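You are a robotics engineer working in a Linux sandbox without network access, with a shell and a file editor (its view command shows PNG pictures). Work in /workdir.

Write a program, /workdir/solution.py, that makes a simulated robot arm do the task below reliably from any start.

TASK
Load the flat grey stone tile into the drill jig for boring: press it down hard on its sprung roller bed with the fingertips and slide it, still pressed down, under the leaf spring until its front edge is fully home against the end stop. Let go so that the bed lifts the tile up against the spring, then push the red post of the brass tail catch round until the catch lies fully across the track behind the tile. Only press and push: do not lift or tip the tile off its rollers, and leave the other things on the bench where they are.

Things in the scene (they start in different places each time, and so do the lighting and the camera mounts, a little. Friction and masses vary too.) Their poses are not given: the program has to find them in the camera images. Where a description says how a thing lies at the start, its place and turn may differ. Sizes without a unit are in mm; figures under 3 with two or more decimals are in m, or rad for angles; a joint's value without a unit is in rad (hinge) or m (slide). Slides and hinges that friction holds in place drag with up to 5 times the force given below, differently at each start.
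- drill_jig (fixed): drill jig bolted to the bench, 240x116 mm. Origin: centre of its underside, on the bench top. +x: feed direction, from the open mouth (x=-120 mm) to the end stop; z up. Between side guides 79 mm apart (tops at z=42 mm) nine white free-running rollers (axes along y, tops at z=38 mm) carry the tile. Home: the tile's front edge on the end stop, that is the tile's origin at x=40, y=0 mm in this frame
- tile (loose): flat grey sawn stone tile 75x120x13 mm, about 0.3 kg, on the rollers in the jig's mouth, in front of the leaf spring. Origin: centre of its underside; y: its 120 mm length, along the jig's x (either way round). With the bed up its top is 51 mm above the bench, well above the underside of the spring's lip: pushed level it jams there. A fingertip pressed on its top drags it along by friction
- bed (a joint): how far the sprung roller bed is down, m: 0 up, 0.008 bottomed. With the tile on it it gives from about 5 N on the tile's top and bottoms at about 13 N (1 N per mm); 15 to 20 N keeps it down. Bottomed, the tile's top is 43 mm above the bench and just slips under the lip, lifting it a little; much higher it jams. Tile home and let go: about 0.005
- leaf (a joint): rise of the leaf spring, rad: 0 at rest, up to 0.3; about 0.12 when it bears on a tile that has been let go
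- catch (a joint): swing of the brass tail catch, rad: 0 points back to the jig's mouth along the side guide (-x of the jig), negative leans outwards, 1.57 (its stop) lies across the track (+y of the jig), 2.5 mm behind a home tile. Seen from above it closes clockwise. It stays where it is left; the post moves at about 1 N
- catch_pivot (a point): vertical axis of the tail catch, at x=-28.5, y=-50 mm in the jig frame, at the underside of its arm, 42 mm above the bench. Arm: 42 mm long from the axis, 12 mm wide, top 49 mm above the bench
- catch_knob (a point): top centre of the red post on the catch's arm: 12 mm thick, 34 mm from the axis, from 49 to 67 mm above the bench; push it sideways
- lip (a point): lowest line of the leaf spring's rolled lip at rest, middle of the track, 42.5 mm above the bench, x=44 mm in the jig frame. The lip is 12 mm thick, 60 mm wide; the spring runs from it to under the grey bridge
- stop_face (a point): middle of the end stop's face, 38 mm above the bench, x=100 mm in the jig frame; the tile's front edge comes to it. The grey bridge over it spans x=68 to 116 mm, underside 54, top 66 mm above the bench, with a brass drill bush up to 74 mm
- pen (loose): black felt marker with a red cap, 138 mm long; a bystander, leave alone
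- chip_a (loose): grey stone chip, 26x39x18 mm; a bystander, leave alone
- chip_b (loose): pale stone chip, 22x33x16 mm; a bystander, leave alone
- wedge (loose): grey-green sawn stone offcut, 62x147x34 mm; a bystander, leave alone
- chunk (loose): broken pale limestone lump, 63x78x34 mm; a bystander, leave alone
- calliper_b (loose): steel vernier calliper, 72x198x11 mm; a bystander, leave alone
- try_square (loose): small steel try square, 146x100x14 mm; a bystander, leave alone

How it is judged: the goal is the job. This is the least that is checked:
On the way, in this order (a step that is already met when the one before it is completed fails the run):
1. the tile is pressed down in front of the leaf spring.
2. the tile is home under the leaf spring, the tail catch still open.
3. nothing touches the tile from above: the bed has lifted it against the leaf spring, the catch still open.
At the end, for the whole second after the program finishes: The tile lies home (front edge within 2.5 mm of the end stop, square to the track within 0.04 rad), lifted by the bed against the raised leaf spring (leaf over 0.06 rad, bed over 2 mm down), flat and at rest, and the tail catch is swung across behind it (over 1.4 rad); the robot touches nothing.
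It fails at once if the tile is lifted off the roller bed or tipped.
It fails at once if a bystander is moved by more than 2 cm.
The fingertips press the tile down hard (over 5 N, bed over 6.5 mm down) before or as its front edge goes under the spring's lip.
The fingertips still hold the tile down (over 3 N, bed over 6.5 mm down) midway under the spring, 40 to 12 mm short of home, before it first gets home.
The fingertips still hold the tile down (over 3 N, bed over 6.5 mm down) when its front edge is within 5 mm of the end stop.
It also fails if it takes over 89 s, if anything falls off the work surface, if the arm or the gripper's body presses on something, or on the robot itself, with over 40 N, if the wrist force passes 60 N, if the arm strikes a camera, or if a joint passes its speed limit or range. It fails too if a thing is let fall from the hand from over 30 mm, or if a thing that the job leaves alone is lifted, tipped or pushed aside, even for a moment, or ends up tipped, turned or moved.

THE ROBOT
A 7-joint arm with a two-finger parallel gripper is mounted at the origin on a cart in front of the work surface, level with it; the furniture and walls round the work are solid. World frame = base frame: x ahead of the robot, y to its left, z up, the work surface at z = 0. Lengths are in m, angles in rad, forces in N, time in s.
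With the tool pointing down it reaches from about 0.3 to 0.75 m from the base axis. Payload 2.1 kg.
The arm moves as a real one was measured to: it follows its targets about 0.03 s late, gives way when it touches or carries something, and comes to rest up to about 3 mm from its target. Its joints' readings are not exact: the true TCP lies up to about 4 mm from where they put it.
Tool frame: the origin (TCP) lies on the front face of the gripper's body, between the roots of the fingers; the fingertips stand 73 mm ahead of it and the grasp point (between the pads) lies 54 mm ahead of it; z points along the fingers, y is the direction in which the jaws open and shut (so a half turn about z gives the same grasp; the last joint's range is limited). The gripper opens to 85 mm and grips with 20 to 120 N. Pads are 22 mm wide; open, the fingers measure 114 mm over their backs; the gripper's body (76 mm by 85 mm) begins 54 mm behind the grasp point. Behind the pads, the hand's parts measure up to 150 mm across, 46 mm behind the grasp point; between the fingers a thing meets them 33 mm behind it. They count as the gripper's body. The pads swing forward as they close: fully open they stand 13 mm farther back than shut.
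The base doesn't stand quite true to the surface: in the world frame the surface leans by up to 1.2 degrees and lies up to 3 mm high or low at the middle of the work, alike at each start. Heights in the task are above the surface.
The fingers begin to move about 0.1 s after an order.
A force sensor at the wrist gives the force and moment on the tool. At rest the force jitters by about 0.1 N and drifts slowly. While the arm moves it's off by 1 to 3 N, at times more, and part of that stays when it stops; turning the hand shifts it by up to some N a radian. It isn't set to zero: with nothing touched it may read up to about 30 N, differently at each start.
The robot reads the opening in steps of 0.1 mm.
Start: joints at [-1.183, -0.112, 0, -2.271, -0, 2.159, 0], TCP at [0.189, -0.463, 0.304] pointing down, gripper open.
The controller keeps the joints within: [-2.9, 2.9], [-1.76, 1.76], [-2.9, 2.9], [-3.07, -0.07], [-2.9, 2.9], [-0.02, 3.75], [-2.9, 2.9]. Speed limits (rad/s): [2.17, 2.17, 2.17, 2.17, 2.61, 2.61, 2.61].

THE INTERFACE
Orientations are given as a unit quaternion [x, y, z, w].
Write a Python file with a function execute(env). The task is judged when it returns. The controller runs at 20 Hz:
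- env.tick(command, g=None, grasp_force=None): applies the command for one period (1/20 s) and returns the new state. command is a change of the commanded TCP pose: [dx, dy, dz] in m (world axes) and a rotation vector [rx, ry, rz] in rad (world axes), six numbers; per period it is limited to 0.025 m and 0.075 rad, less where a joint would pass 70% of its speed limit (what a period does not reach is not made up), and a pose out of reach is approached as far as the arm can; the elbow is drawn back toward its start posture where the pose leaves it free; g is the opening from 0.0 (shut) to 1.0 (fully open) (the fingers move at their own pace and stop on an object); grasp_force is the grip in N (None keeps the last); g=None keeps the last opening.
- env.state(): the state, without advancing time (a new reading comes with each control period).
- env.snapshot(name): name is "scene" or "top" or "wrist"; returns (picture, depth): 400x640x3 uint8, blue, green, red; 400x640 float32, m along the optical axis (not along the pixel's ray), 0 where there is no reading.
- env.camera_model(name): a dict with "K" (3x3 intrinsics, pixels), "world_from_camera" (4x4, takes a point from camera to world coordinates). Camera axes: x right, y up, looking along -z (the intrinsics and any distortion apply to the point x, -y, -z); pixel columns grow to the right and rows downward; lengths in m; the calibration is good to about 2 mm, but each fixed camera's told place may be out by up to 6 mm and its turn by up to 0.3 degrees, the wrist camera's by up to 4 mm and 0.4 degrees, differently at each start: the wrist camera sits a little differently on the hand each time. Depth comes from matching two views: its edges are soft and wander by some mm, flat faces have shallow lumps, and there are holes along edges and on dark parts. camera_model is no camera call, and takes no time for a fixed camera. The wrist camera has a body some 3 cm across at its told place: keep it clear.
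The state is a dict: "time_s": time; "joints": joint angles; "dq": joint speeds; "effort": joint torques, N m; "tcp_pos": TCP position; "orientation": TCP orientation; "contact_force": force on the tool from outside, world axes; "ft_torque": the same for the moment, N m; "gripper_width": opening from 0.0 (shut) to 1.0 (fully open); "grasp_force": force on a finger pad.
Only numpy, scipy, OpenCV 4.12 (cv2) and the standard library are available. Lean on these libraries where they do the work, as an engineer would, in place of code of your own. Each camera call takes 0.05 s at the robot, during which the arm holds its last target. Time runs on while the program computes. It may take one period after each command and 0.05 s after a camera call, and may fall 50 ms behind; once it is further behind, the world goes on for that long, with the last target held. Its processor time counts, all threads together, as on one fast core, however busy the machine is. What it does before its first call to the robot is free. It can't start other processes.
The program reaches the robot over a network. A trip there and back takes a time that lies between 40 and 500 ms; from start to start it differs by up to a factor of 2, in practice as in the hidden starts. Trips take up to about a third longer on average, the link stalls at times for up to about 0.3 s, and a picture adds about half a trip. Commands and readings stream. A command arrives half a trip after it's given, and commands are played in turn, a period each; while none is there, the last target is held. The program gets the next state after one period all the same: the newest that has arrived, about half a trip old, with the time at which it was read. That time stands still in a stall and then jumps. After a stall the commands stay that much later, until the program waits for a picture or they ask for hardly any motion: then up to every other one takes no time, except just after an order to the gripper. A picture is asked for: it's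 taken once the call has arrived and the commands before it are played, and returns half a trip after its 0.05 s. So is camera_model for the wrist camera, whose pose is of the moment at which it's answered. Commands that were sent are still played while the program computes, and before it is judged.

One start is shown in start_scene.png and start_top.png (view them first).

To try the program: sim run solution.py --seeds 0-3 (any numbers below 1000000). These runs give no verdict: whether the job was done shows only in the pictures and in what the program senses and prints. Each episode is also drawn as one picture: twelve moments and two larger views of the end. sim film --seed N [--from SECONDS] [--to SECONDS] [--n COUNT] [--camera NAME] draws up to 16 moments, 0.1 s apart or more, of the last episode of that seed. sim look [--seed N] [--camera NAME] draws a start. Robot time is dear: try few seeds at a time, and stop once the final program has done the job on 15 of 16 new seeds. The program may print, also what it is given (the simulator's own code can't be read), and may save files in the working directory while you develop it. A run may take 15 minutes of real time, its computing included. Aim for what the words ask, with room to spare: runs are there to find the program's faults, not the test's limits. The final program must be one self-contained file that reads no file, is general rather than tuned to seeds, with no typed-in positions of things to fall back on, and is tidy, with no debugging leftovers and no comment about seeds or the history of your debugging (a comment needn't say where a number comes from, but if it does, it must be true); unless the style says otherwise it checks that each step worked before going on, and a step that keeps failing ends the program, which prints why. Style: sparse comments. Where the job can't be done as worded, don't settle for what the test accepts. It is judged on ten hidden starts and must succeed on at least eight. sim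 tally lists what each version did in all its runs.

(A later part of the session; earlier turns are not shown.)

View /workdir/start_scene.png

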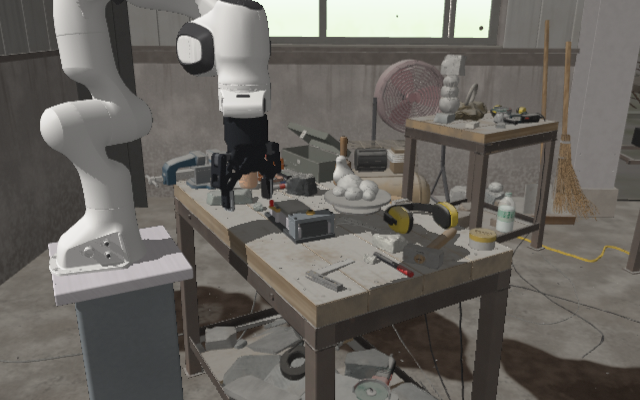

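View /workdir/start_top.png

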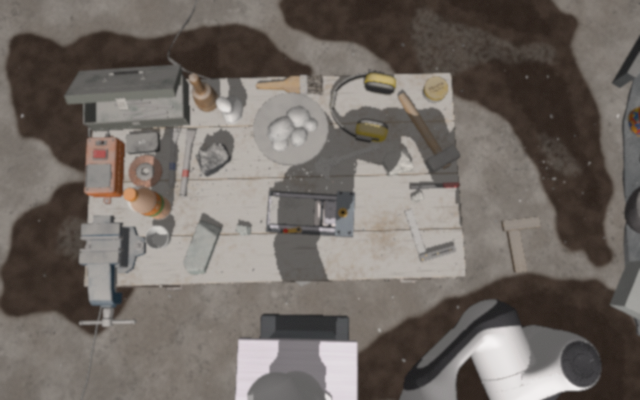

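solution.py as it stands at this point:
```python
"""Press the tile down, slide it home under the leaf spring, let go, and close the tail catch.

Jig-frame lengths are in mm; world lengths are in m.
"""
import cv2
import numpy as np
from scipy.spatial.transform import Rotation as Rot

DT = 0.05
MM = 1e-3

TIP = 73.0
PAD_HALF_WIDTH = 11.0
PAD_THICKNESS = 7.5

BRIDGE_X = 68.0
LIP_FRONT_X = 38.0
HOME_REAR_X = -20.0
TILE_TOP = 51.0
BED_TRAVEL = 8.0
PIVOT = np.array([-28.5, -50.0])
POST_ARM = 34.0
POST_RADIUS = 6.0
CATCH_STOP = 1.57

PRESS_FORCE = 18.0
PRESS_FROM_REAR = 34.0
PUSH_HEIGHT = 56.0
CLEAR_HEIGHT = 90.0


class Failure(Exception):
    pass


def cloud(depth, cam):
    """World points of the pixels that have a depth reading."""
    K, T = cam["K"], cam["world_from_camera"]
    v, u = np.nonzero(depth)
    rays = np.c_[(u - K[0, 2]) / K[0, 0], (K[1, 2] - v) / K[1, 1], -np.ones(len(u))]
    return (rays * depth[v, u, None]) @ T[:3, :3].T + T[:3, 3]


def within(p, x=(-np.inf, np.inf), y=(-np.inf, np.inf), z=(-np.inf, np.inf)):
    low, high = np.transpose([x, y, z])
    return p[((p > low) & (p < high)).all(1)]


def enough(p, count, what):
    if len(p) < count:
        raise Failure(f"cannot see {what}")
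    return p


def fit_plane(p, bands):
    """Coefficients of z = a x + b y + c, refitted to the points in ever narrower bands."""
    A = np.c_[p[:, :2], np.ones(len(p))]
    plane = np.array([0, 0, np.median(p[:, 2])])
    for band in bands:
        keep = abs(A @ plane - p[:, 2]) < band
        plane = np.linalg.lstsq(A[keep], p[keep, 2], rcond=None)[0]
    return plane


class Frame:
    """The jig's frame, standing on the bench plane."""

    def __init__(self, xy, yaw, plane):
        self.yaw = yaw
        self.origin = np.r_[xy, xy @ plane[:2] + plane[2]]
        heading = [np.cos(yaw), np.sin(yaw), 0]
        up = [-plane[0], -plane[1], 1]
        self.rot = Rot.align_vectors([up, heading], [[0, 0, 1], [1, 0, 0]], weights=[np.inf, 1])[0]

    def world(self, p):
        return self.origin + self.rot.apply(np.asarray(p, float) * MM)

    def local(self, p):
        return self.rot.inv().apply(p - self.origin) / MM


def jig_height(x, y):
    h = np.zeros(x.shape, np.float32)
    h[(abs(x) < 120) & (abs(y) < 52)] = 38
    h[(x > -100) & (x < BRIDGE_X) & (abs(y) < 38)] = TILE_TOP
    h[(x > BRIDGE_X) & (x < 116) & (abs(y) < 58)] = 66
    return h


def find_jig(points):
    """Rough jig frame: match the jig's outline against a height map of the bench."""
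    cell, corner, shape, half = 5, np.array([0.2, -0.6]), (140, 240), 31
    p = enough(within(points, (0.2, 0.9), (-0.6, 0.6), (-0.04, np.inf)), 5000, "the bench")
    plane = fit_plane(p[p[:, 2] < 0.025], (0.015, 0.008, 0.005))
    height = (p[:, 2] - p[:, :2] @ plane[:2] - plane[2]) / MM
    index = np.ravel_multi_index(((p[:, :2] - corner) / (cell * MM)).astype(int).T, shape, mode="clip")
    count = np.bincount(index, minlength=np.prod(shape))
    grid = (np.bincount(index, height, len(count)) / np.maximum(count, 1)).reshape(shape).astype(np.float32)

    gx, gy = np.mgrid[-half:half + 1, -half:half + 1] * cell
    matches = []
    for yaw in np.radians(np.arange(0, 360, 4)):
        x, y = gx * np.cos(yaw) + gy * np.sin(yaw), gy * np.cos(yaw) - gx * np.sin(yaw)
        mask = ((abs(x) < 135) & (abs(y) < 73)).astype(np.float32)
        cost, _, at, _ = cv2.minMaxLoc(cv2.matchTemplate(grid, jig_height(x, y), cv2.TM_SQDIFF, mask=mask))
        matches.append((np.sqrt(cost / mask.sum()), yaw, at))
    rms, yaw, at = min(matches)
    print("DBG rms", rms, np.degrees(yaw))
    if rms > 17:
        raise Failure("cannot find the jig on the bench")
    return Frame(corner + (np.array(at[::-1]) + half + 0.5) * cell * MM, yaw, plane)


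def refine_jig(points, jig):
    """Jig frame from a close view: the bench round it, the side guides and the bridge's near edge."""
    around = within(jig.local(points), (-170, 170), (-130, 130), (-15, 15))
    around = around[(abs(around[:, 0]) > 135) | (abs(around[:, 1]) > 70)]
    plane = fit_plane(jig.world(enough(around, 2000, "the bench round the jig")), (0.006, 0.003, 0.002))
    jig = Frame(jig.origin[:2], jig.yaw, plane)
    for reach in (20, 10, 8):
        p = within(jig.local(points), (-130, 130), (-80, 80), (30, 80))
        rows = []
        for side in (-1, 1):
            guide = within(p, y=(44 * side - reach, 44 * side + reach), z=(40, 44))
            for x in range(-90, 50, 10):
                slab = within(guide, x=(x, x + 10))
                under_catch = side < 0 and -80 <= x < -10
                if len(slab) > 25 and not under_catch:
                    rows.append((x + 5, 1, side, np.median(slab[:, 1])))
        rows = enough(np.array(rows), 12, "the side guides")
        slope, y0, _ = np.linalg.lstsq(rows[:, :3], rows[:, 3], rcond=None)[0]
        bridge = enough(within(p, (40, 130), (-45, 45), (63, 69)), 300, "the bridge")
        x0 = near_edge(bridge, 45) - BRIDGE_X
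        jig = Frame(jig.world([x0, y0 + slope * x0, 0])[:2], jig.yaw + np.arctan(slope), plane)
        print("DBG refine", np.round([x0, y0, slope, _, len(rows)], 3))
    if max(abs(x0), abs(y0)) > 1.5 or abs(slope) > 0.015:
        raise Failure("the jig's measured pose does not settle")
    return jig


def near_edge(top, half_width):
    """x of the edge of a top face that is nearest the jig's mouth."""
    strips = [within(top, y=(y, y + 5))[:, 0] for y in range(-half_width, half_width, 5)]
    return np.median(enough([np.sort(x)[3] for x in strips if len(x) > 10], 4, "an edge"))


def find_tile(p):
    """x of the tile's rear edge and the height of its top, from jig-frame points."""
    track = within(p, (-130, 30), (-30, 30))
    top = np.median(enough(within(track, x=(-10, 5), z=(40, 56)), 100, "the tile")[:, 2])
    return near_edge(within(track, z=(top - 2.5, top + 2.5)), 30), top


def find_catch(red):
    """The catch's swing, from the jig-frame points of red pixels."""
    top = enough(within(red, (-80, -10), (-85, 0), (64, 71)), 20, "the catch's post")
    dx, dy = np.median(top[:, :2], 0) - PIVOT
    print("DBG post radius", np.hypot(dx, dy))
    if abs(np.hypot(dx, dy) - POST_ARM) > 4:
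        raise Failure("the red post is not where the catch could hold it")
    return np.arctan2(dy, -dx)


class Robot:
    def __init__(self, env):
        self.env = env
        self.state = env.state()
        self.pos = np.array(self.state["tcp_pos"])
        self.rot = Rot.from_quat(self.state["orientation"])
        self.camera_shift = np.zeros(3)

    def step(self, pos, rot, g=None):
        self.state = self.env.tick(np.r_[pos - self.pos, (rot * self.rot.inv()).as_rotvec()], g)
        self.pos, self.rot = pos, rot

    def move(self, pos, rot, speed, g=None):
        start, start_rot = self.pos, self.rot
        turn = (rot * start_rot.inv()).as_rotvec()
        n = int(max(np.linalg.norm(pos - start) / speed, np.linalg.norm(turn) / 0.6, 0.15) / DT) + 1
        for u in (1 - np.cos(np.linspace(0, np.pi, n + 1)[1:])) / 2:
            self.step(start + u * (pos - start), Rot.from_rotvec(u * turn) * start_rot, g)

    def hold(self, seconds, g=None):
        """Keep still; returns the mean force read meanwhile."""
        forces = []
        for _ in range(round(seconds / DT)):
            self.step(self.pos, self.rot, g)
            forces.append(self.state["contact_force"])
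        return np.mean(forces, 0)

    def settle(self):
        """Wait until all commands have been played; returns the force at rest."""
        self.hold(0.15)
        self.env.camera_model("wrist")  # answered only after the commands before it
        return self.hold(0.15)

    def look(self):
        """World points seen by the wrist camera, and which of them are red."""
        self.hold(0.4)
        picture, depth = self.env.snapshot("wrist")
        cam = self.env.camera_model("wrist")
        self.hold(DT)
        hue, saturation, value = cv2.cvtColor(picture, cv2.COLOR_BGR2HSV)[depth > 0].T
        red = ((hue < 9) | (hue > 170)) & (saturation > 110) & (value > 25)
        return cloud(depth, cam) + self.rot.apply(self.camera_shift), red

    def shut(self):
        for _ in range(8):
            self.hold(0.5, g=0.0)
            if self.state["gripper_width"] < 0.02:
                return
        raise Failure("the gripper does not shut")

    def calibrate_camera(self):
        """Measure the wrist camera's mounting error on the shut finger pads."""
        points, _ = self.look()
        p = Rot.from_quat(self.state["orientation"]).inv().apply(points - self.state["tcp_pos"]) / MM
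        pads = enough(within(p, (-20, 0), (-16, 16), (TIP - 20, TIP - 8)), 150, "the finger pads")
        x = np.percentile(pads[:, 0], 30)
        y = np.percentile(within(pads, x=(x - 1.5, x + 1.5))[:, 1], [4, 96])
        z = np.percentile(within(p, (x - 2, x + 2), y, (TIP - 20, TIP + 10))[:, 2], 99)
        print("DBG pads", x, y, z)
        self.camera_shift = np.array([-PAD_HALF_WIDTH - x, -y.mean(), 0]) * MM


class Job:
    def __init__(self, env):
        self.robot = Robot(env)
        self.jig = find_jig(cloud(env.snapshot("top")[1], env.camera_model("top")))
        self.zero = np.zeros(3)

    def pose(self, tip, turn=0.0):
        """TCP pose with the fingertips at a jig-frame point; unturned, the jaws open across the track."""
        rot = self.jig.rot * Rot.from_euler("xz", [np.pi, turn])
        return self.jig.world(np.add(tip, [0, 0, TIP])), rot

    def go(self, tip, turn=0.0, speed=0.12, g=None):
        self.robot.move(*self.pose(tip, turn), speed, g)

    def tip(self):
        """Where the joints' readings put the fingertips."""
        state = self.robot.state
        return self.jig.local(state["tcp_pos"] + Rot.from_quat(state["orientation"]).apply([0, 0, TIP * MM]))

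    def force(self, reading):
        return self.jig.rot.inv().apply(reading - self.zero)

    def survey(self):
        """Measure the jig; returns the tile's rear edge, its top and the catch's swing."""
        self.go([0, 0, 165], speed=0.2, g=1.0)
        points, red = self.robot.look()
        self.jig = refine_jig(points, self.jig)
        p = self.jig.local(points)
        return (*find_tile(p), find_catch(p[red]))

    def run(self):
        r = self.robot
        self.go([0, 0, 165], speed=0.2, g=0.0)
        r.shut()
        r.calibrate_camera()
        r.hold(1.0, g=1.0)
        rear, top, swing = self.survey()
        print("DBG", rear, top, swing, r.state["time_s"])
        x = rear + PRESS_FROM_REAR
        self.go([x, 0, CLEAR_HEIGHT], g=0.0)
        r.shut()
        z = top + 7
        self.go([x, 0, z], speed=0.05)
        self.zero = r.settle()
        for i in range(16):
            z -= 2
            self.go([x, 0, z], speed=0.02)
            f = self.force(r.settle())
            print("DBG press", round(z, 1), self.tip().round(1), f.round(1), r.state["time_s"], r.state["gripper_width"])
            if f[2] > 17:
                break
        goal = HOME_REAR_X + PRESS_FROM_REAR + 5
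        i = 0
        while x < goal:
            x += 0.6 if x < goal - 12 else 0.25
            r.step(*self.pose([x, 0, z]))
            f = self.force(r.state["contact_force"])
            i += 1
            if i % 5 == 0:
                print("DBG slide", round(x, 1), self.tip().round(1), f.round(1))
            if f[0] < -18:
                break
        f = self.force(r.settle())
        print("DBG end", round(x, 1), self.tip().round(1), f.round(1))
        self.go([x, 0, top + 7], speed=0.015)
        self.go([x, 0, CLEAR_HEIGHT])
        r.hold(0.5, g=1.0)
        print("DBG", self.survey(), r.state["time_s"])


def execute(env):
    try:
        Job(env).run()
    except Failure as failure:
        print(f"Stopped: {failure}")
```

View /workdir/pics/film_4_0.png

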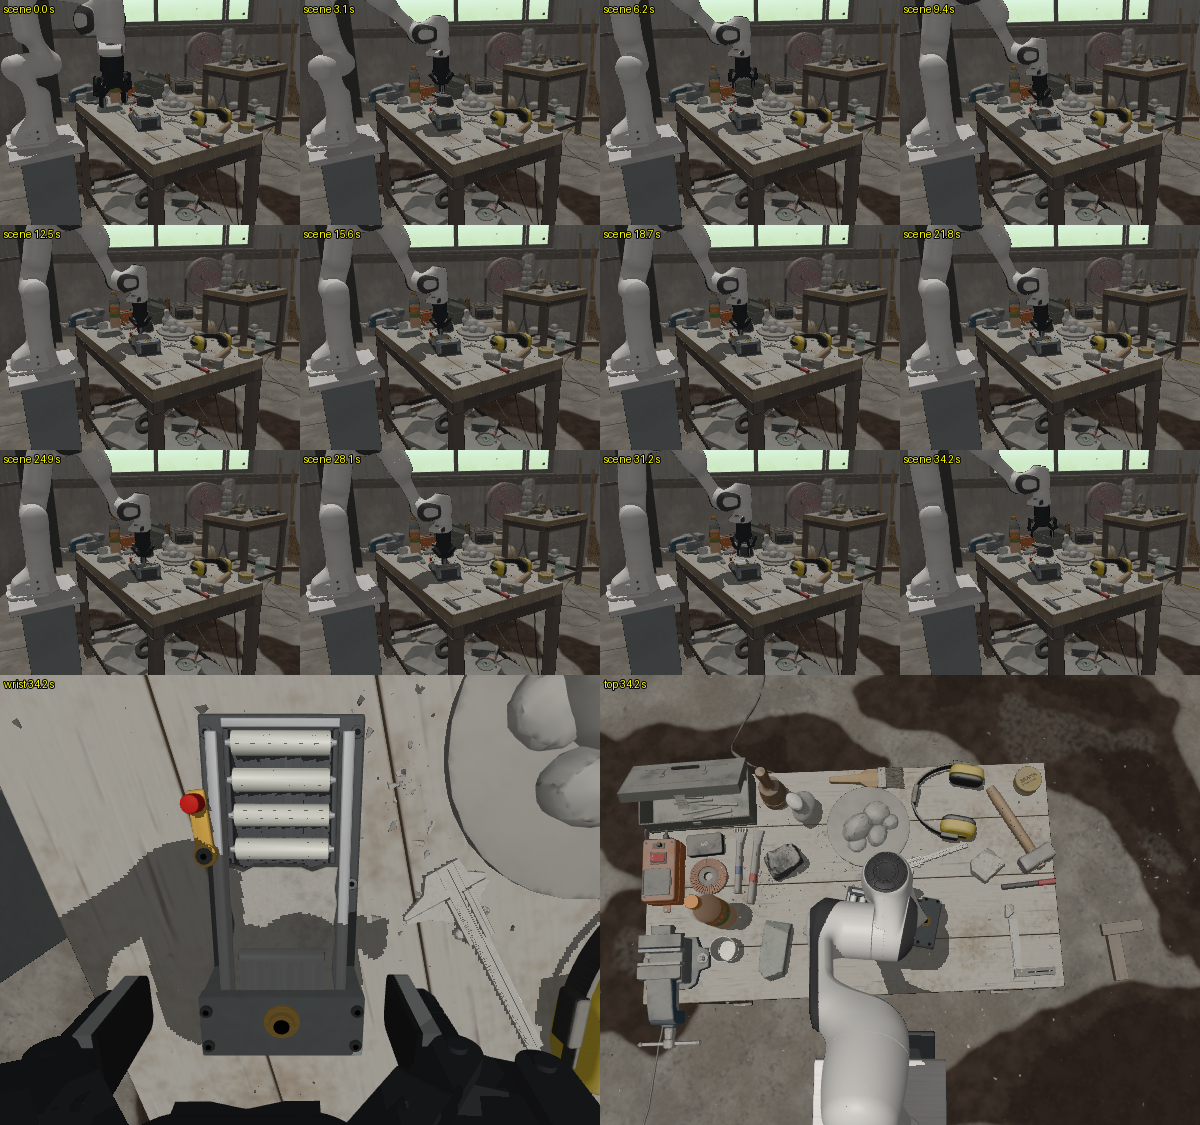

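```bash
cd /workdir; python3 - <<'E'
s=open('solution.py').read()
head=s[:s.index('class Job:')]
head=head.replace('''PAD_THICKNESS = 7.5
''','').replace('''BED_TRAVEL = 8.0
''','''PRESSED_TOP = 43.0
''').replace('''PRESS_FORCE = 18.0
PRESS_FROM_REAR = 34.0
PUSH_HEIGHT = 56.0
CLEAR_HEIGHT = 90.0
''','''ARM_STIFFNESS = 2.3  # N/mm
PRESS_FORCE = 18.0
JAM_FORCE = 14.0
SEAT_FORCE = 6.0
CATCH_FORCE = 8.0
PRESS_FROM_REAR = 32.0
PUSH_HEIGHT = 55.0
CLEAR_HEIGHT = 90.0
VIEW = (0.0, 0.0, 165.0)
TRIES = 3
''').replace('''import cv2
''','''from collections import namedtuple

import cv2
''').replace('''class Failure''','''Survey = namedtuple("Survey", "rear top swing")


class Failure''').replace('TRIES = 3\n\n\nSurvey','TRIES = 3\n\nSurvey')
tail='''class Job:
    def __init__(self, env):
        self.robot = Robot(env)
        self.jig = find_jig(cloud(env.snapshot("top")[1], env.camera_model("top")))
        self.zero = np.zeros(3)
        self.height_error = 0.0

    def pose(self, tip, turn=0.0):
        """TCP pose with the fingertips at a jig-frame point; unturned, the jaws open across the track."""
        rot = self.jig.rot * Rot.from_euler("xz", [np.pi, turn])
        return self.jig.world(np.add(tip, [0, 0, TIP])), rot

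    def go(self, tip, turn=0.0, speed=0.1, g=None):
        self.robot.move(*self.pose(tip, turn), speed, g)

    def tip(self):
        """Where the joints' readings put the fingertips."""
        state = self.robot.state
        return self.jig.local(state["tcp_pos"] + Rot.from_quat(state["orientation"]).apply([0, 0, TIP * MM]))

    def force(self, reading=None):
        """Force on the fingers in jig axes."""
        if reading is None:
            reading = self.robot.state["contact_force"]
        return self.jig.rot.inv().apply(reading - self.zero)

    def arrive(self):
        """Come to rest in free space, check that the hand got there, and zero the force."""
        robot = self.robot
        self.zero = robot.settle()
        off = np.linalg.norm(robot.state["tcp_pos"] - robot.pos)
        askew = (Rot.from_quat(robot.state["orientation"]) * robot.rot.inv()).magnitude()
        if off > 6 * MM or askew > 0.05:
            raise Failure(f"the hand is {off / MM:.0f} mm and {askew:.2f} rad from its target")

    def survey(self):
        """Measure the jig, the tile and the catch from above."""
        self.go(VIEW, speed=0.15)
        self.robot.grip(1.0)
        points, red = self.robot.look()
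        self.jig = refine_jig(points, self.jig)
        p = self.jig.local(points)
        seen = Survey(*find_tile(p), find_catch(p[red]))
        print("DBG", np.round(seen, 2), self.robot.state["time_s"])
        return seen

    def press(self, seen):
        """Press the tile until the bed bottoms; returns the fingertips' target, or None."""
        target = np.array([seen.rear + PRESS_FROM_REAR, 0, seen.top + 8])
        self.go([*target[:2], CLEAR_HEIGHT], g=0.0)
        self.robot.grip(0.0)
        self.go(target, speed=0.05)
        self.arrive()
        target[2] -= 8
        force = np.zeros(3)
        for _ in range(10):
            target[1] += force[1] / ARM_STIFFNESS
            target[2] -= (PRESS_FORCE - force[2]) / ARM_STIFFNESS
            if target[2] < PRESSED_TOP - 22:
                break
            self.go(target, speed=0.02)
            force = self.force(self.robot.settle())
            print("DBG press", target.round(1), self.tip().round(1), force.round(1), self.robot.state["time_s"])
            if force[2] > PRESS_FORCE - 2.5:
                self.height_error = self.tip()[2] - PRESSED_TOP
                if abs(self.height_error) < 7:
                    return target
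                break
        return None

    def drag(self, target, x, speed):
        """Move the pressed fingertips to x, holding the press and yielding sideways; False on a jam."""
        low, high = target[1:] - 4, target[1:] + 4
        while target[0] < x:
            force = self.force()
            if force[0] < -JAM_FORCE:
                return False
            target[0] = min(x, target[0] + speed * DT)
            error = force[1:] - [0, PRESS_FORCE]
            target[1:] = np.clip(target[1:] + 0.5 * DT * error / ARM_STIFFNESS, low, high)
            self.robot.step(*self.pose(target))
            if round(target[0] / speed / DT) % 15 == 0: print("DBG slide", target.round(1), self.tip().round(1), force.round(1))
        return True

    def load_tile(self, seen):
        """Press, slide until the end stop pushes back, and let go."""
        target = self.press(seen)
        if target is not None:
            home = HOME_REAR_X + PRESS_FROM_REAR
            free = self.drag(target, home + 2, speed=15)
            while free:
                force = self.force(self.robot.settle())
                print("DBG seat", target.round(1), self.tip().round(1), force.round(1))
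                near_lip = target[0] + PAD_HALF_WIDTH > LIP_FRONT_X - 2
                if force[0] < -SEAT_FORCE or near_lip:
                    break
                free = self.drag(target, target[0] + 2.5, speed=10)
        self.robot.settle()
        x, y, _ = self.tip()
        self.go([x + 1, y, TILE_TOP + self.height_error + 3], speed=0.02)
        self.go([x + 1, y, CLEAR_HEIGHT])

    def behind_post(self, swing, gap, height):
        """Fingertip point and turn that set the pads' edge square behind the post."""
        post = PIVOT + POST_ARM * np.array([-np.cos(swing), np.sin(swing)])
        ahead = np.array([np.sin(swing), np.cos(swing)])
        xy = post - (POST_RADIUS + PAD_HALF_WIDTH + gap) * ahead
        return np.r_[xy, height + self.height_error], np.pi / 2 - swing

    def close_catch(self, seen):
        """Follow the post round its arc, then push on until the catch's stop pushes back."""
        self.go(*self.behind_post(seen.swing, 8, CLEAR_HEIGHT), g=0.0)
        self.robot.grip(0.0)
        self.go(*self.behind_post(seen.swing, 8, PUSH_HEIGHT), speed=0.04)
        self.arrive()
        self.go(*self.behind_post(seen.swing, 0, PUSH_HEIGHT), speed=0.02)
        swing, free = seen.swing, True
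        while free and swing < CATCH_STOP:
            swing = min(CATCH_STOP, swing + 0.4 * DT)
            self.robot.step(*self.pose(*self.behind_post(swing, 0, PUSH_HEIGHT)))
            free = np.linalg.norm(self.force()) < JAM_FORCE + 4
            if round(swing / 0.02) % 10 == 0: print("DBG arc", round(swing, 2), self.tip().round(1), self.force().round(1))
        if free:
            self.zero = level_zero
            for gap in (-2, -4, -6, -8):
                self.go(*self.behind_post(swing, gap, PUSH_HEIGHT), speed=0.02)
                force = self.force(self.robot.settle())
                print("DBG stop", gap, self.tip().round(1), force.round(1))
                if force[0] < -CATCH_FORCE:
                    break
        self.go(*self.behind_post(swing, 7, PUSH_HEIGHT), speed=0.03)
        self.go(*self.behind_post(swing, 7, CLEAR_HEIGHT))

    def repeat(self, action, done, seen, complaint):
        """Act and look again until the camera confirms the step."""
        for _ in range(TRIES):
            action(seen)
            seen = self.survey()
            if done(seen):
                return seen
        raise Failure(f"{complaint} (tile's rear edge at {seen.rear:.1f} mm, "
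                      f"its top at {seen.top:.1f} mm, catch at {seen.swing:.2f} rad)")

    def run(self):
        self.go(VIEW, speed=0.2, g=0.0)
        self.robot.grip(0.0)
        self.arrive()
        self.robot.calibrate_camera()
        seen = self.survey()
        seen = self.repeat(self.load_tile, tile_home, seen, "the tile does not go home")
        seen = self.repeat(self.close_catch, catch_closed, seen, "the catch does not close")
        if not tile_home(seen):
            raise Failure("the tile moved while the catch was being closed")
        print(f"Done: tile {HOME_REAR_X - seen.rear:.1f} mm short of home, "
              f"its top at {seen.top:.1f} mm, catch at {seen.swing:.2f} rad")


def tile_home(seen):
    return seen.rear > HOME_REAR_X - 1.2 and PRESSED_TOP + 1 < seen.top < TILE_TOP - 2


def catch_closed(seen):
    return seen.swing > CATCH_STOP - 0.08


def execute(env):
    try:
        Job(env).run()
    except Failure as failure:
        print(f"Stopped: {failure}")
'''
tail=tail.replace('''pushes back."""
        self.go(*self.behind_post(seen''','''pushes back."""
        unturned_zero = self.robot.hold(0.2)
        self.go(*self.behind_post(seen''').replace('level_zero','unturned_zero')
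head=head.replace('''    def shut(self):
        for _ in range(8):
            self.hold(0.5, g=0.0)
            if self.state["gripper_width"] < 0.02:
                return
        raise Failure("the gripper does not shut")
''','''    def grip(self, g):
        self.hold(DT, g)
        for _ in range(80):
            if abs(self.state["gripper_width"] - g) < 0.03:
                return
            self.hold(DT)
        raise Failure("the fingers do not reach their opening")
''').replace('''        print("DBG refine", np.round([x0, y0, slope, _, len(rows)], 3))
''','''        if reach == 20: print("DBG refine", np.round([x0, y0, slope, _, len(rows)], 3))
''')
open('solution.py','w').write(head+tail)
E
sim run solution.py --seeds 1-2
```

```text
seed 1: ran (40.29 s, 0.24 s of it while the program computed)
  peaks (forces smoothed over 0.04 s; joint_speed as a share of its limit): {'wrist_N': 19.68, 'joint_speed': 0.33}
  printed:
    DBG rms 11.14466 280.0
    DBG pads -7.789261771925778 [-2.98894489  8.52988543] 68.9523705593535
    DBG refine [ 8.3710e+00  1.5600e+00 -4.0000e-03  4.2653e+01  2.1000e+01]
    DBG post radius 33.74698963159232
    DBG [-1.0382e+02  5.1010e+01 -6.0000e-02] 6.9083
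    DBG press [-71.8   0.   43.2] [-70.5  -0.3  45.9] [ 0.3 -1.7  5.6] 10.3833
    DBG press [-71.8  -0.7  37.8] [-70.6  -0.3  41.6] [ 0.1 -2.3  9.6] 11.1583
    DBG press [-71.8  -1.7  34.1] [-70.7  -0.4  41. ] [ 0.3 -3.4 16.9] 11.8333
    DBG slide [-67.3  -1.9  34.1] [-70.   -0.3  41. ] [-0.4 -3.4 16.7]
    DBG slide [-56.1  -2.5  34. ] [-58.8  -0.3  41.1] [-0.5 -3.1 17.1]
    DBG slide [-44.8  -3.   33.8] [-47.6  -0.3  41.1] [-0.  -2.8 17. ]
    DBG slide [-33.6  -3.4  33.7] [-36.3  -0.3  41.2] [-0.9 -2.2 16.7]
    DBG slide [-22.3  -3.6  33.3] [-25.7  -0.3  41.3] [-1.  -0.4 14.9]
    DBG slide [-11.1  -3.6  32.8] [-15.1  -0.3  41.3] [-1.4  0.1 15.4]
    DBG slide [ 0.2 -3.6 32.5] [-3.5 -0.3 41.3] [-1.4 -0.3 16.7]
    DBG slide [11.4 -3.7 32.4] [ 8.  -0.2 41.3] [-0.9 -0.5 16.8]
    DBG seat [14.  -3.7 32.3] [14.6 -0.2 41.3] [-1.  -0.5 18.1]
    DBG slide [15.  -3.7 32.3] [14.6 -0.2 41.3] [-1.  -0.5 17.9]
    DBG seat [16.5 -3.7 32.3] [15.4 -0.2 41.3] [-3.4 -0.9 18.5]
    DBG seat [19.  -3.8 32.4] [15.5 -0.1 41.4] [-6.5 -0.8 18.5]
    DBG refine [ 1.4300e-01  1.4800e-01 -1.0000e-03  4.2461e+01  2.1000e+01]
    DBG post radius 33.96835299046915
    DBG [-18.93  45.49  -0.08] 23.8667
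    DBG arc 0.0 [-59.4 -70.5  53.3] [ 0.  -1.5  0.7]
    DBG arc 0.2 [-62.6 -65.3  53.4] [ 0.1 -2.   0.3]
    DBG arc 0.4 [-64.9 -57.9  53.4] [ 1.8 -2.3  0.2]
    DBG arc 0.6 [-65.6 -50.1  53.4] [ 1.2 -1.8 -0.3]
    DBG arc 0.8 [-64.7 -42.5  53.4] [ 1.5 -2.1 -0. ]
    DBG arc 1.0 [-62.3 -35.2  53.4] [ 1.7 -2.6  0.5]
    DBG arc 1.2 [-58.5 -28.3  53.4] [ 1.8 -2.3 -0.5]
    DBG arc 1.4 [-53.7 -22.7  53.4] [ 1.9 -2.6 -1.5]
    DBG stop -2 [-44.3 -16.6  53.4] [-1.7 -0.1 -0.8]
    DBG stop -4 [-43.9 -16.6  53.4] [-3.7 -0.3 -0.7]
    DBG stop -6 [-43.8 -16.5  53.4] [-6.1 -0.6 -0. ]
    DBG stop -8 [-43.6 -16.5  53.4] [-8.7 -0.9  0.4]
    DBG refine [ 2.300e-02 -1.570e-01 -3.000e-03  4.251e+01  2.100e+01]
    DBG post radius 33.90886890463205
    DBG [-19.6   45.52   1.56] 38.825
    Done: tile -0.4 mm short of home, its top at 45.5 mm, catch at 1.56 rad
seed 2: ran (39.76 s, 0.25 s of it while the program computed)
  peaks (forces smoothed over 0.04 s; joint_speed as a share of its limit): {'wrist_N': 18.08, 'joint_speed': 0.37}
  printed:
    DBG rms 10.7873535 260.0
    DBG pads -6.366130484081662 [-6.52881863  5.25427829] 69.23919123674771
    DBG refine [ 4.8400e-01 -1.2350e+00 -1.0000e-03  4.2627e+01  2.1000e+01]
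    DBG post radius 34.06005558895842
    DBG [-99.27  50.94  -0.15] 6.2583
    DBG press [-67.3   0.   43.1] [-66.2   0.2  46.4] [ 0.2 -2.1  7.5] 9.7417
    DBG press [-67.3  -0.9  38.6] [-66.5   0.1  42.9] [ 0.1 -2.1 10.7] 10.5083
    DBG press [-67.3  -1.8  35.4] [-66.8   0.1  42.1] [ 0.2 -2.7 16. ] 11.175
    DBG slide [-56.   -2.3  35.2] [-58.9   0.2  42.1] [-0.4 -2.7 16.9]
    DBG slide [-44.8  -2.8  35. ] [-48.    0.2  42.2] [-0.1 -2.3 17.3]
    DBG slide [-33.5  -3.1  34.9] [-36.7   0.3  42.3] [-1.1 -1.7 16.8]
    DBG slide [-22.3  -3.4  34.8] [-26.1   0.3  42.3] [-1.5 -1.5 17.4]
    DBG slide [-11.   -3.7  34.7] [-14.7   0.4  42.4] [-1.3 -1.4 17.5]
    DBG slide [ 0.2 -3.9 34.7] [-3.3  0.5 42.5] [-1.6 -1.3 18. ]
    DBG slide [11.5 -4.1 34.7] [ 8.1  0.6 42.5] [-1.  -0.5 17.5]
    DBG seat [14.  -4.1 34.6] [14.   0.6 42.6] [-0.8 -0.3 16.8]
    DBG slide [15.  -4.1 34.6] [14.   0.6 42.6] [-0.7 -0.3 16.8]
    DBG seat [16.5 -4.1 34.6] [15.2  0.6 42.6] [-3.1 -0.2 16.9]
    DBG seat [19.  -4.1 34.5] [15.4  0.6 42.6] [-6.3 -0.3 17. ]
    DBG refine [ 2.0600e-01 -3.3000e-02 -3.0000e-03  4.2464e+01  2.1000e+01]
    DBG post radius 33.89098776639375
    DBG [-19.3   46.09  -0.15] 22.8417
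    DBG arc -0.01 [-59.  -72.6  54.6] [-0.1 -3.4  1.1]
    DBG arc 0.19 [-62.6 -65.9  54.6] [ 0.1 -2.2  1.3]
    DBG arc 0.39 [-65.  -58.2  54.5] [ 0.2 -2.9  1.7]
    DBG arc 0.59 [-65.7 -50.8  54.5] [-0.  -2.9  1.2]
    DBG arc 0.79 [-65.  -43.   54.5] [-1.2 -2.7  0.4]
    DBG arc 0.99 [-63.  -36.2  54.5] [-0.6 -2.6  0.3]
    DBG arc 1.19 [-60.9 -31.6  54.5] [-0.5 -2.  -0. ]
    DBG arc 1.39 [-56.5 -25.2  54.5] [-1.  -1.2  0.3]
    DBG stop -2 [-44.8 -16.3  54.6] [-2.8 -0.1 -1.1]
    DBG stop -4 [-43.5 -16.1  54.6] [-3.4 -0.1 -1. ]
    DBG stop -6 [-43.3 -16.1  54.6] [-5.9 -0.2 -0.4]
    DBG stop -8 [-43.2 -16.1  54.6] [-8.4 -0.5  0.1]
    DBG refine [-3.0000e-02 -9.0000e-03  1.0000e-03  4.2537e+01  2.1000e+01]
    DBG post radius 34.12260988618386
    DBG [-19.54  46.03   1.55] 38.3
    Done: tile -0.5 mm short of home, its top at 46.0 mm, catch at 1.55 rad
seed 1 drawn, picture: /workdir/pics/film_6_1.png
seed 2 drawn, picture: /workdir/pics/film_6_2.png
2 run
```

View /workdir/pics/film_6_1.png

```bash
cd /workdir; sim film --seed 2 --from 8 --to 37 --n 16 --camera wrist
```

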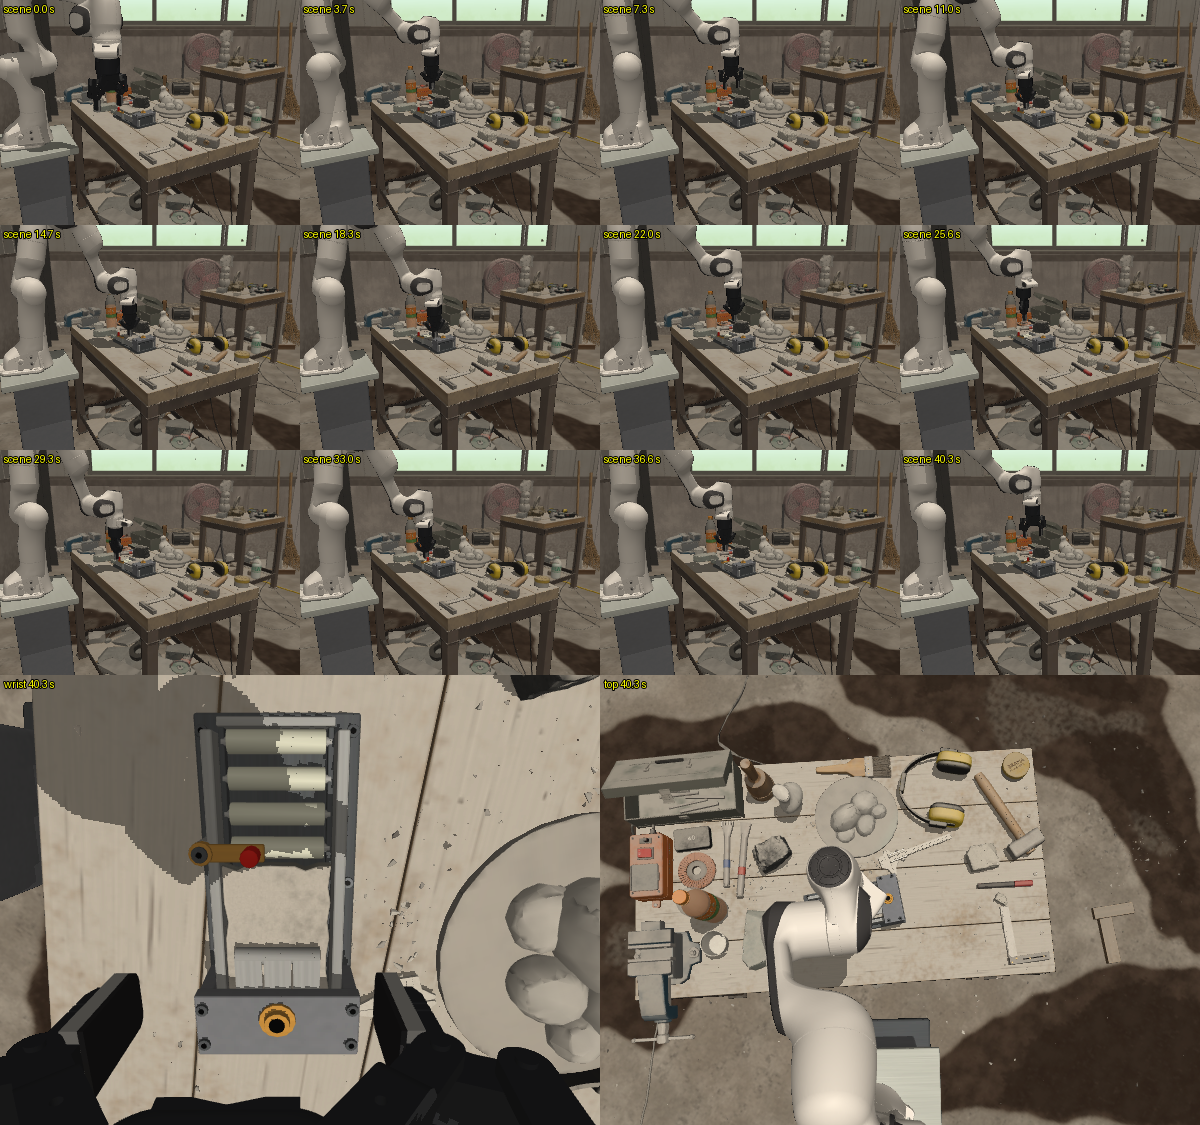

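```text
picture: /workdir/pics/part_0_2.png
```

View /workdir/pics/part_0_2.png

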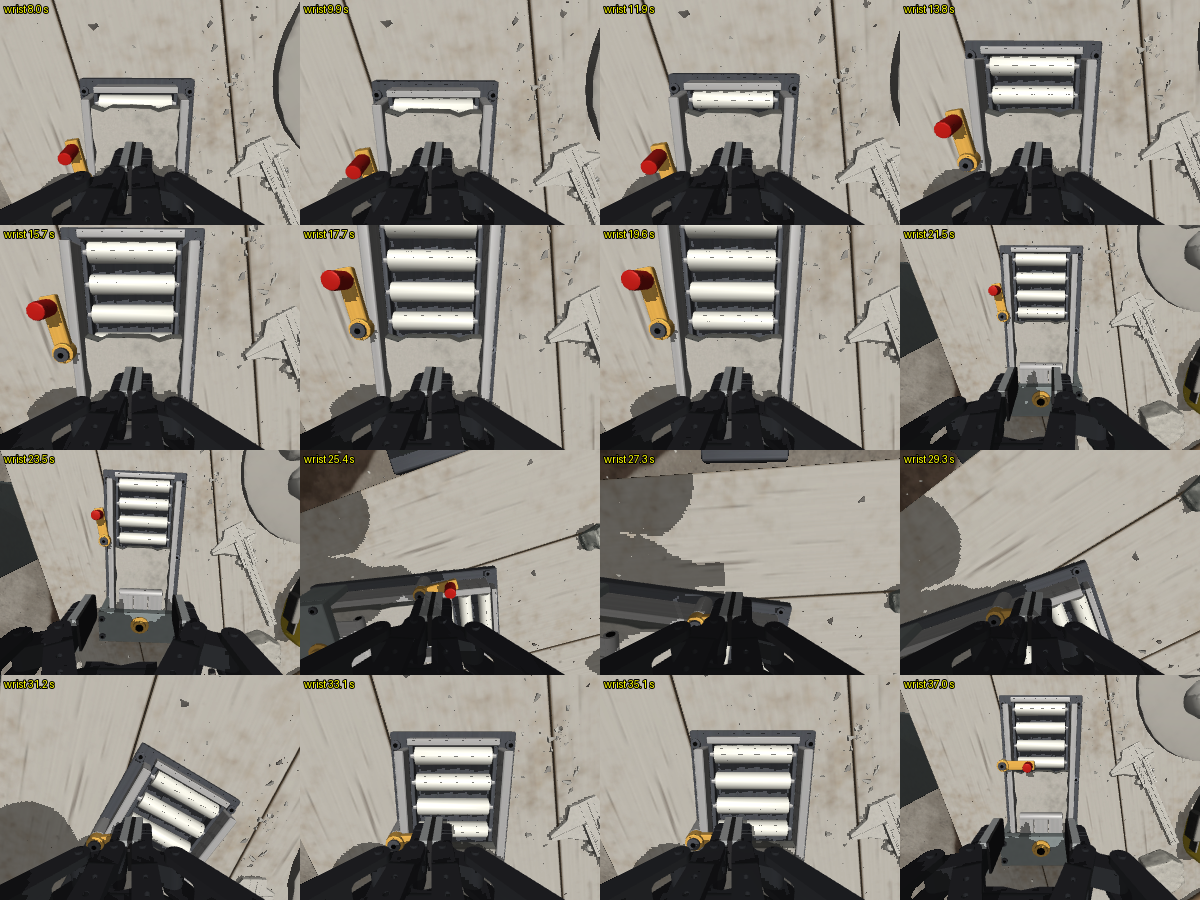

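```bash
cd /workdir; python3 - <<'E'
s=open('solution.py').read()
def rep(a,b):
    global s
    assert s.count(a)==1,a
    s=s.replace(a,b)
rep('near_edge(bridge, 45)','near_edge(bridge, -45, 45)')
rep('def near_edge(top, half_width)','def near_edge(top, y_from, y_to)')
rep('range(-half_width, half_width, 5)','range(y_from, y_to, 5)')
rep('''    track = within(p, (-130, 30), (-30, 30))
''','''    y_range = (-5, 30)  # clear of the closed catch
    track = within(p, (-130, 30), y_range)
''')
rep('x=(-10, 5)','x=(-14, 2)')
rep('top + 2.5)), 30), top','top + 2.5)), *y_range), top')
rep('PRESS_FORCE - 2.5','PRESS_FORCE - 1.5')
rep('target[1:] - 4, target[1:] + 4','target[1:] - [4, 4], target[1:] + [4, 1]')
open('solution.py','w').write(s)
E
sim run solution.py --seeds 3-6 | grep -v "arc\|radius"
```

```text
seed 3: ran (41.87 s, 0.23 s of it while the program computed)
  peaks (forces smoothed over 0.04 s; joint_speed as a share of its limit): {'wrist_N': 19.75, 'joint_speed': 0.33}
  printed:
    DBG rms 10.668694 272.0
    DBG pads -9.576160520235486 [-5.89236627  5.43893015] 67.2953949436254
    DBG refine [-3.8790e+00  7.4500e-01 -1.3000e-02  4.2686e+01  2.1000e+01]
    DBG [-1.070e+02  5.104e+01 -2.000e-02] 6.875
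    DBG press [-75.    0.   43.2] [-73.8  -0.1  45.9] [ 0.3 -1.9  5.4] 10.5417
    DBG press [-75.   -0.8  37.7] [-74.   -0.1  41.6] [ 0.2 -2.5  9.4] 11.4167
    DBG press [-75.   -1.9  34. ] [-74.   -0.2  40.5] [ 0.1 -2.9 15.3] 12.125
    DBG press [-75.   -3.2  32.8] [-74.1  -0.3  40.4] [ 0.2 -2.7 17.7] 12.7833
    DBG slide [-67.5  -3.5  32.8] [-70.8  -0.2  40.4] [ 0.  -2.9 17.9]
    DBG slide [-56.3  -3.9  32.8] [-59.9  -0.2  40.5] [-0.4 -2.3 17.9]
    DBG slide [-45.   -4.2  32.7] [-48.7  -0.2  40.5] [-0.8 -1.9 18.1]
    DBG slide [-33.8  -4.4  32.7] [-38.   -0.1  40.6] [-1.4 -0.9 18. ]
    DBG slide [-22.5  -4.5  32.6] [-26.6  -0.1  40.7] [-1.2 -0.4 17.5]
    DBG slide [-11.3  -4.5  32.3] [-15.5  -0.1  40.7] [-1.3  0.6 15. ]
    DBG slide [-0.  -4.3 31.9] [-3.9 -0.  40.7] [-1.5  1.6 16.1]
    DBG slide [11.2 -4.2 31.7] [ 7.3  0.1 40.7] [-1.3  0.8 17.3]
    DBG seat [14.  -4.1 31.7] [14.4  0.1 40.8] [-0.7  0.2 17.6]
    DBG slide [15.  -4.1 31.7] [14.4  0.1 40.8] [-0.8  0.2 17.9]
    DBG seat [16.5 -4.1 31.7] [15.2  0.1 40.8] [-3.5 -0.1 18.5]
    DBG seat [19.  -4.1 31.7] [15.4  0.1 40.8] [-6.6 -0.3 18.6]
    DBG refine [ 2.5400e-01 -3.5000e-02  2.0000e-03  4.2664e+01  2.1000e+01]
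    DBG [-1.917e+01  4.580e+01 -1.000e-02] 25.275
    DBG stop -2 [-44.6 -15.7  52.9] [-2.2  1.4 -1.5]
    DBG stop -4 [-44.1 -15.6  52.9] [-3.9  1.3 -1.3]
    DBG stop -6 [-43.9 -15.6  52.9] [-6.5  1.1 -0.8]
    DBG stop -8 [-43.8 -15.6  52.9] [-9.   0.8 -0.3]
    DBG refine [ 1.0100e-01 -1.1700e-01 -5.0000e-03  4.2568e+01  2.1000e+01]
    DBG [-19.06  45.77   1.55] 40.3583
    Done: tile -0.9 mm short of home, its top at 45.8 mm, catch at 1.55 rad
seed 4: ran (39.63 s, 0.23 s of it while the program computed)
  peaks (forces smoothed over 0.04 s; joint_speed as a share of its limit): {'wrist_N': 19.48, 'joint_speed': 0.37}
  printed:
    DBG rms 11.062863 260.0
    DBG pads -10.05876486179942 [-6.11375926  5.61708318] 72.0645351707247
    DBG refine [7.030e-01 3.806e+00 1.000e-03 4.262e+01 2.100e+01]
    DBG [-9.886e+01  5.076e+01  2.000e-02] 6.65
    DBG press [-66.9   0.   42.9] [-66.1   0.1  46.9] [ 0.1 -2.5  8.5] 10.0917
    DBG press [-66.9  -1.1  38.8] [-66.4   0.1  44.1] [-0.2 -2.5 11.7] 10.8083
    DBG press [-66.9  -2.2  36.1] [-66.8   0.   43.9] [-0.2 -3.8 18. ] 11.4083
    DBG slide [-56.4  -2.7  36.1] [-59.6   0.   43.9] [-0.4 -3.2 17.7]
    DBG slide [-45.1  -3.2  36. ] [-48.5  -0.   44. ] [-0.4 -2.4 17.9]
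    DBG slide [-33.9  -3.5  36. ] [-38.6  -0.   44. ] [-1.9 -2.  17.7]
    DBG slide [-22.6  -3.9  35.9] [-26.8  -0.1  44.1] [-1.8 -2.  17.3]
    DBG slide [-11.4  -4.1  35.9] [-15.3  -0.1  44.1] [-1.2 -1.6 17.6]
    DBG slide [-0.1 -4.4 35.9] [-4.2 -0.1 44.2] [-1.4 -1.6 18.1]
    DBG slide [11.1 -4.6 35.9] [ 6.6 -0.1 44.2] [-0.9 -1.  18. ]
    DBG seat [14.  -4.6 35.9] [13.7 -0.  44.2] [-0.9 -1.2 18.1]
    DBG slide [15.  -4.6 35.9] [13.7 -0.  44.2] [-1.  -0.9 18.2]
    DBG seat [16.5 -4.7 35.9] [15.7 -0.  44.2] [-2.1 -0.9 17.9]
    DBG seat [19.  -4.7 35.9] [15.8 -0.1 44.2] [-5.1 -0.8 17.9]
    DBG seat [21.5 -4.8 35.8] [16.  -0.1 44.2] [-8.  -0.7 17.7]
    DBG refine [-6.6000e-02  1.4500e-01 -2.0000e-03  4.2388e+01  2.1000e+01]
    DBG [-1.868e+01  4.581e+01  2.000e-02] 23.7167
    DBG stop -2 [-43.7 -15.6  56.3] [-1.1 -0.2 -0. ]
    DBG stop -4 [-43.6 -15.6  56.2] [-3.1 -0.6  1.1]
    DBG stop -6 [-43.4 -15.6  56.3] [-5.4 -1.   1.2]
    DBG stop -8 [-43.3 -15.5  56.3] [-7.5 -1.5  1.1]
    DBG refine [ 1.7700e-01 -1.1700e-01 -1.0000e-03  4.2467e+01  2.1000e+01]
    DBG [-19.    45.83   1.56] 38.175
    Done: tile -1.0 mm short of home, its top at 45.8 mm, catch at 1.56 rad
seed 5: ran (42.82 s, 0.24 s of it while the program computed)
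  peaks (forces smoothed over 0.04 s; joint_speed as a share of its limit): {'wrist_N': 19.66, 'joint_speed': 0.36}
  printed:
    DBG rms 11.264681 264.0
    DBG pads -12.055887330732979 [-6.91125532  5.07865352] 72.02904241329203
    DBG refine [2.6980e+00 1.6310e+00 6.0000e-03 4.2667e+01 2.1000e+01]
    DBG [-107.71   51.07   -0.22] 7.1667
    DBG press [-75.7   0.   43.2] [-75.1   0.1  47.1] [ 0.1 -2.4  8. ] 10.725
    DBG press [-75.7  -1.   38.9] [-75.6   0.1  44. ] [ 0.1 -2.3 11. ] 11.4833
    DBG press [-75.7  -2.   35.9] [-75.5   0.1  43.8] [ 1.3 -4.  18.9] 12.1583
    DBG slide [-67.5  -2.5  35.9] [-72.3   0.3  43.7] [-0.1 -2.9 17. ]
    DBG slide [-56.2  -2.9  35.8] [-61.3   0.3  43.7] [-0.2 -2.5 17.7]
    DBG slide [-45.   -3.3  35.8] [-49.9   0.4  43.8] [-0.4 -2.4 18.1]
    DBG slide [-33.7  -3.6  35.8] [-40.3   0.4  43.9] [-2.4 -1.7 17.5]
    DBG slide [-22.5  -3.9  35.7] [-29.    0.5  44. ] [-1.2 -1.1 17.8]
    DBG slide [-11.2  -4.   35.7] [-17.7   0.6  44. ] [-1.  -0.9 18.3]
    DBG slide [ 0.  -4.2 35.8] [-6.2  0.7 44.1] [-1.2 -0.1 18.4]
    DBG slide [11.3 -4.3 35.8] [ 5.2  0.8 44.2] [-1.  -0.2 18. ]
    DBG seat [14.  -4.3 35.8] [12.8  0.8 44.2] [-0.9 -0.5 18.3]
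    DBG slide [15.  -4.3 35.8] [12.8  0.8 44.2] [-0.8 -0.5 18.4]
    DBG seat [16.5 -4.3 35.8] [15.2  0.8 44.2] [-1.6 -0.6 18.4]
    DBG seat [19.  -4.4 35.9] [15.4  0.8 44.2] [-4.6 -0.6 18. ]
    DBG seat [21.5 -4.4 35.9] [15.5  0.8 44.2] [-7.8 -0.5 17.6]
    DBG refine [ 7.0000e-03  1.7600e-01 -3.0000e-03  4.2623e+01  2.1000e+01]
    DBG [-18.98  46.16  -0.22] 25.3333
    DBG stop -2 [-43.8 -15.8  56.4] [-1.4 -0.5  0.3]
    DBG stop -4 [-43.7 -15.8  56.3] [-3.6 -0.8  1.3]
    DBG stop -6 [-43.5 -15.7  56.4] [-5.8 -1.3  1. ]
    DBG stop -8 [-43.4 -15.8  56.4] [-8.4 -0.9 -0.1]
    DBG refine [1.0900e-01 8.0000e-03 1.0000e-03 4.2532e+01 2.1000e+01]
    DBG [-19.24  46.15   1.55] 41.325
    Done: tile -0.8 mm short of home, its top at 46.1 mm, catch at 1.55 rad
seed 6: ran (42.96 s, 0.23 s of it while the program computed)
  peaks (forces smoothed over 0.04 s; joint_speed as a share of its limit): {'wrist_N': 19.79, 'joint_speed': 0.35}
  printed:
    DBG rms 10.46552 268.0
    DBG pads -9.156180386959676 [-6.75473353  4.57134066] 67.83297977672107
    DBG refine [-1.5440e+00 -2.3200e+00 -2.5000e-02  4.2659e+01  2.1000e+01]
    DBG [-9.383e+01  5.094e+01 -4.000e-02] 7.2917
    DBG press [-61.8   0.   43.1] [-60.6  -0.1  45.8] [-0.2 -2.   4.8] 10.9917
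    DBG press [-61.8  -0.8  37.4] [-60.6  -0.1  41.1] [-0.2 -2.7  9.2] 11.8833
    DBG press [-61.8  -2.   33.5] [-60.6  -0.2  39.2] [-0.2 -2.6 13.7] 12.7583
    DBG press [-61.8  -3.2  31.7] [-60.6  -0.3  39.1] [-0.2 -2.7 17.3] 13.4833
    DBG slide [-56.6  -3.4  31.6] [-60.5  -0.3  39.1] [-0.4 -2.6 17.4]
    DBG slide [-45.3  -3.7  31.4] [-49.5  -0.3  39.2] [-0.4 -1.4 15.2]
    DBG slide [-34.1  -3.8  30.8] [-39.4  -0.3  39.2] [-2.  -0.3 15. ]
    DBG slide [-22.8  -3.8  30.5] [-28.   -0.3  39.3] [-1.7 -0.4 16.7]
    DBG slide [-11.6  -3.8  30.3] [-16.2  -0.2  39.3] [-1.3 -0.2 16.9]
    DBG slide [-0.3 -3.9 30.2] [-7.1 -0.1 39.3] [-2.2 -0.3 17.6]
    DBG slide [10.9 -4.1 30.2] [ 4.2 -0.1 39.4] [-1.7 -0.6 18.3]
    DBG seat [14.  -4.1 30.2] [14.7  0.  39.4] [-1.3 -0.5 18. ]
    DBG slide [15.  -4.1 30.2] [14.7  0.  39.4] [-1.4 -0.5 18. ]
    DBG seat [16.5 -4.1 30.2] [15.   0.  39.4] [-4.5 -0.4 18.3]
    DBG seat [19.  -4.1 30.2] [15.2  0.  39.4] [-7.5 -0.4 18.5]
    DBG refine [7.5000e-02 1.3600e-01 2.0000e-03 4.2704e+01 2.1000e+01]
    DBG [-1.902e+01  4.589e+01 -3.000e-02] 25.7
    DBG stop -2 [-45.6 -16.1  51.6] [-3.5  0.1 -0.8]
    DBG stop -4 [-43.9 -15.8  51.6] [-3.8  0.2 -0.6]
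    DBG stop -6 [-43.7 -15.8  51.6] [-6.2  0.1 -0. ]
    DBG stop -8 [-43.6 -15.7  51.6] [-8.4 -0.2  0.4]
    DBG refine [ 2.3000e-02 -7.1000e-02 -2.0000e-03  4.2705e+01  2.1000e+01]
    DBG [-19.4   45.86   1.56] 41.4
    Done: tile -0.6 mm short of home, its top at 45.9 mm, catch at 1.56 rad
seed 3 drawn, picture: /workdir/pics/film_10_3.png
seed 4 drawn, picture: /workdir/pics/film_10_4.png
seed 5 drawn, picture: /workdir/pics/film_10_5.png
seed 6 drawn, picture: /workdir/pics/film_10_6.png
4 run
```

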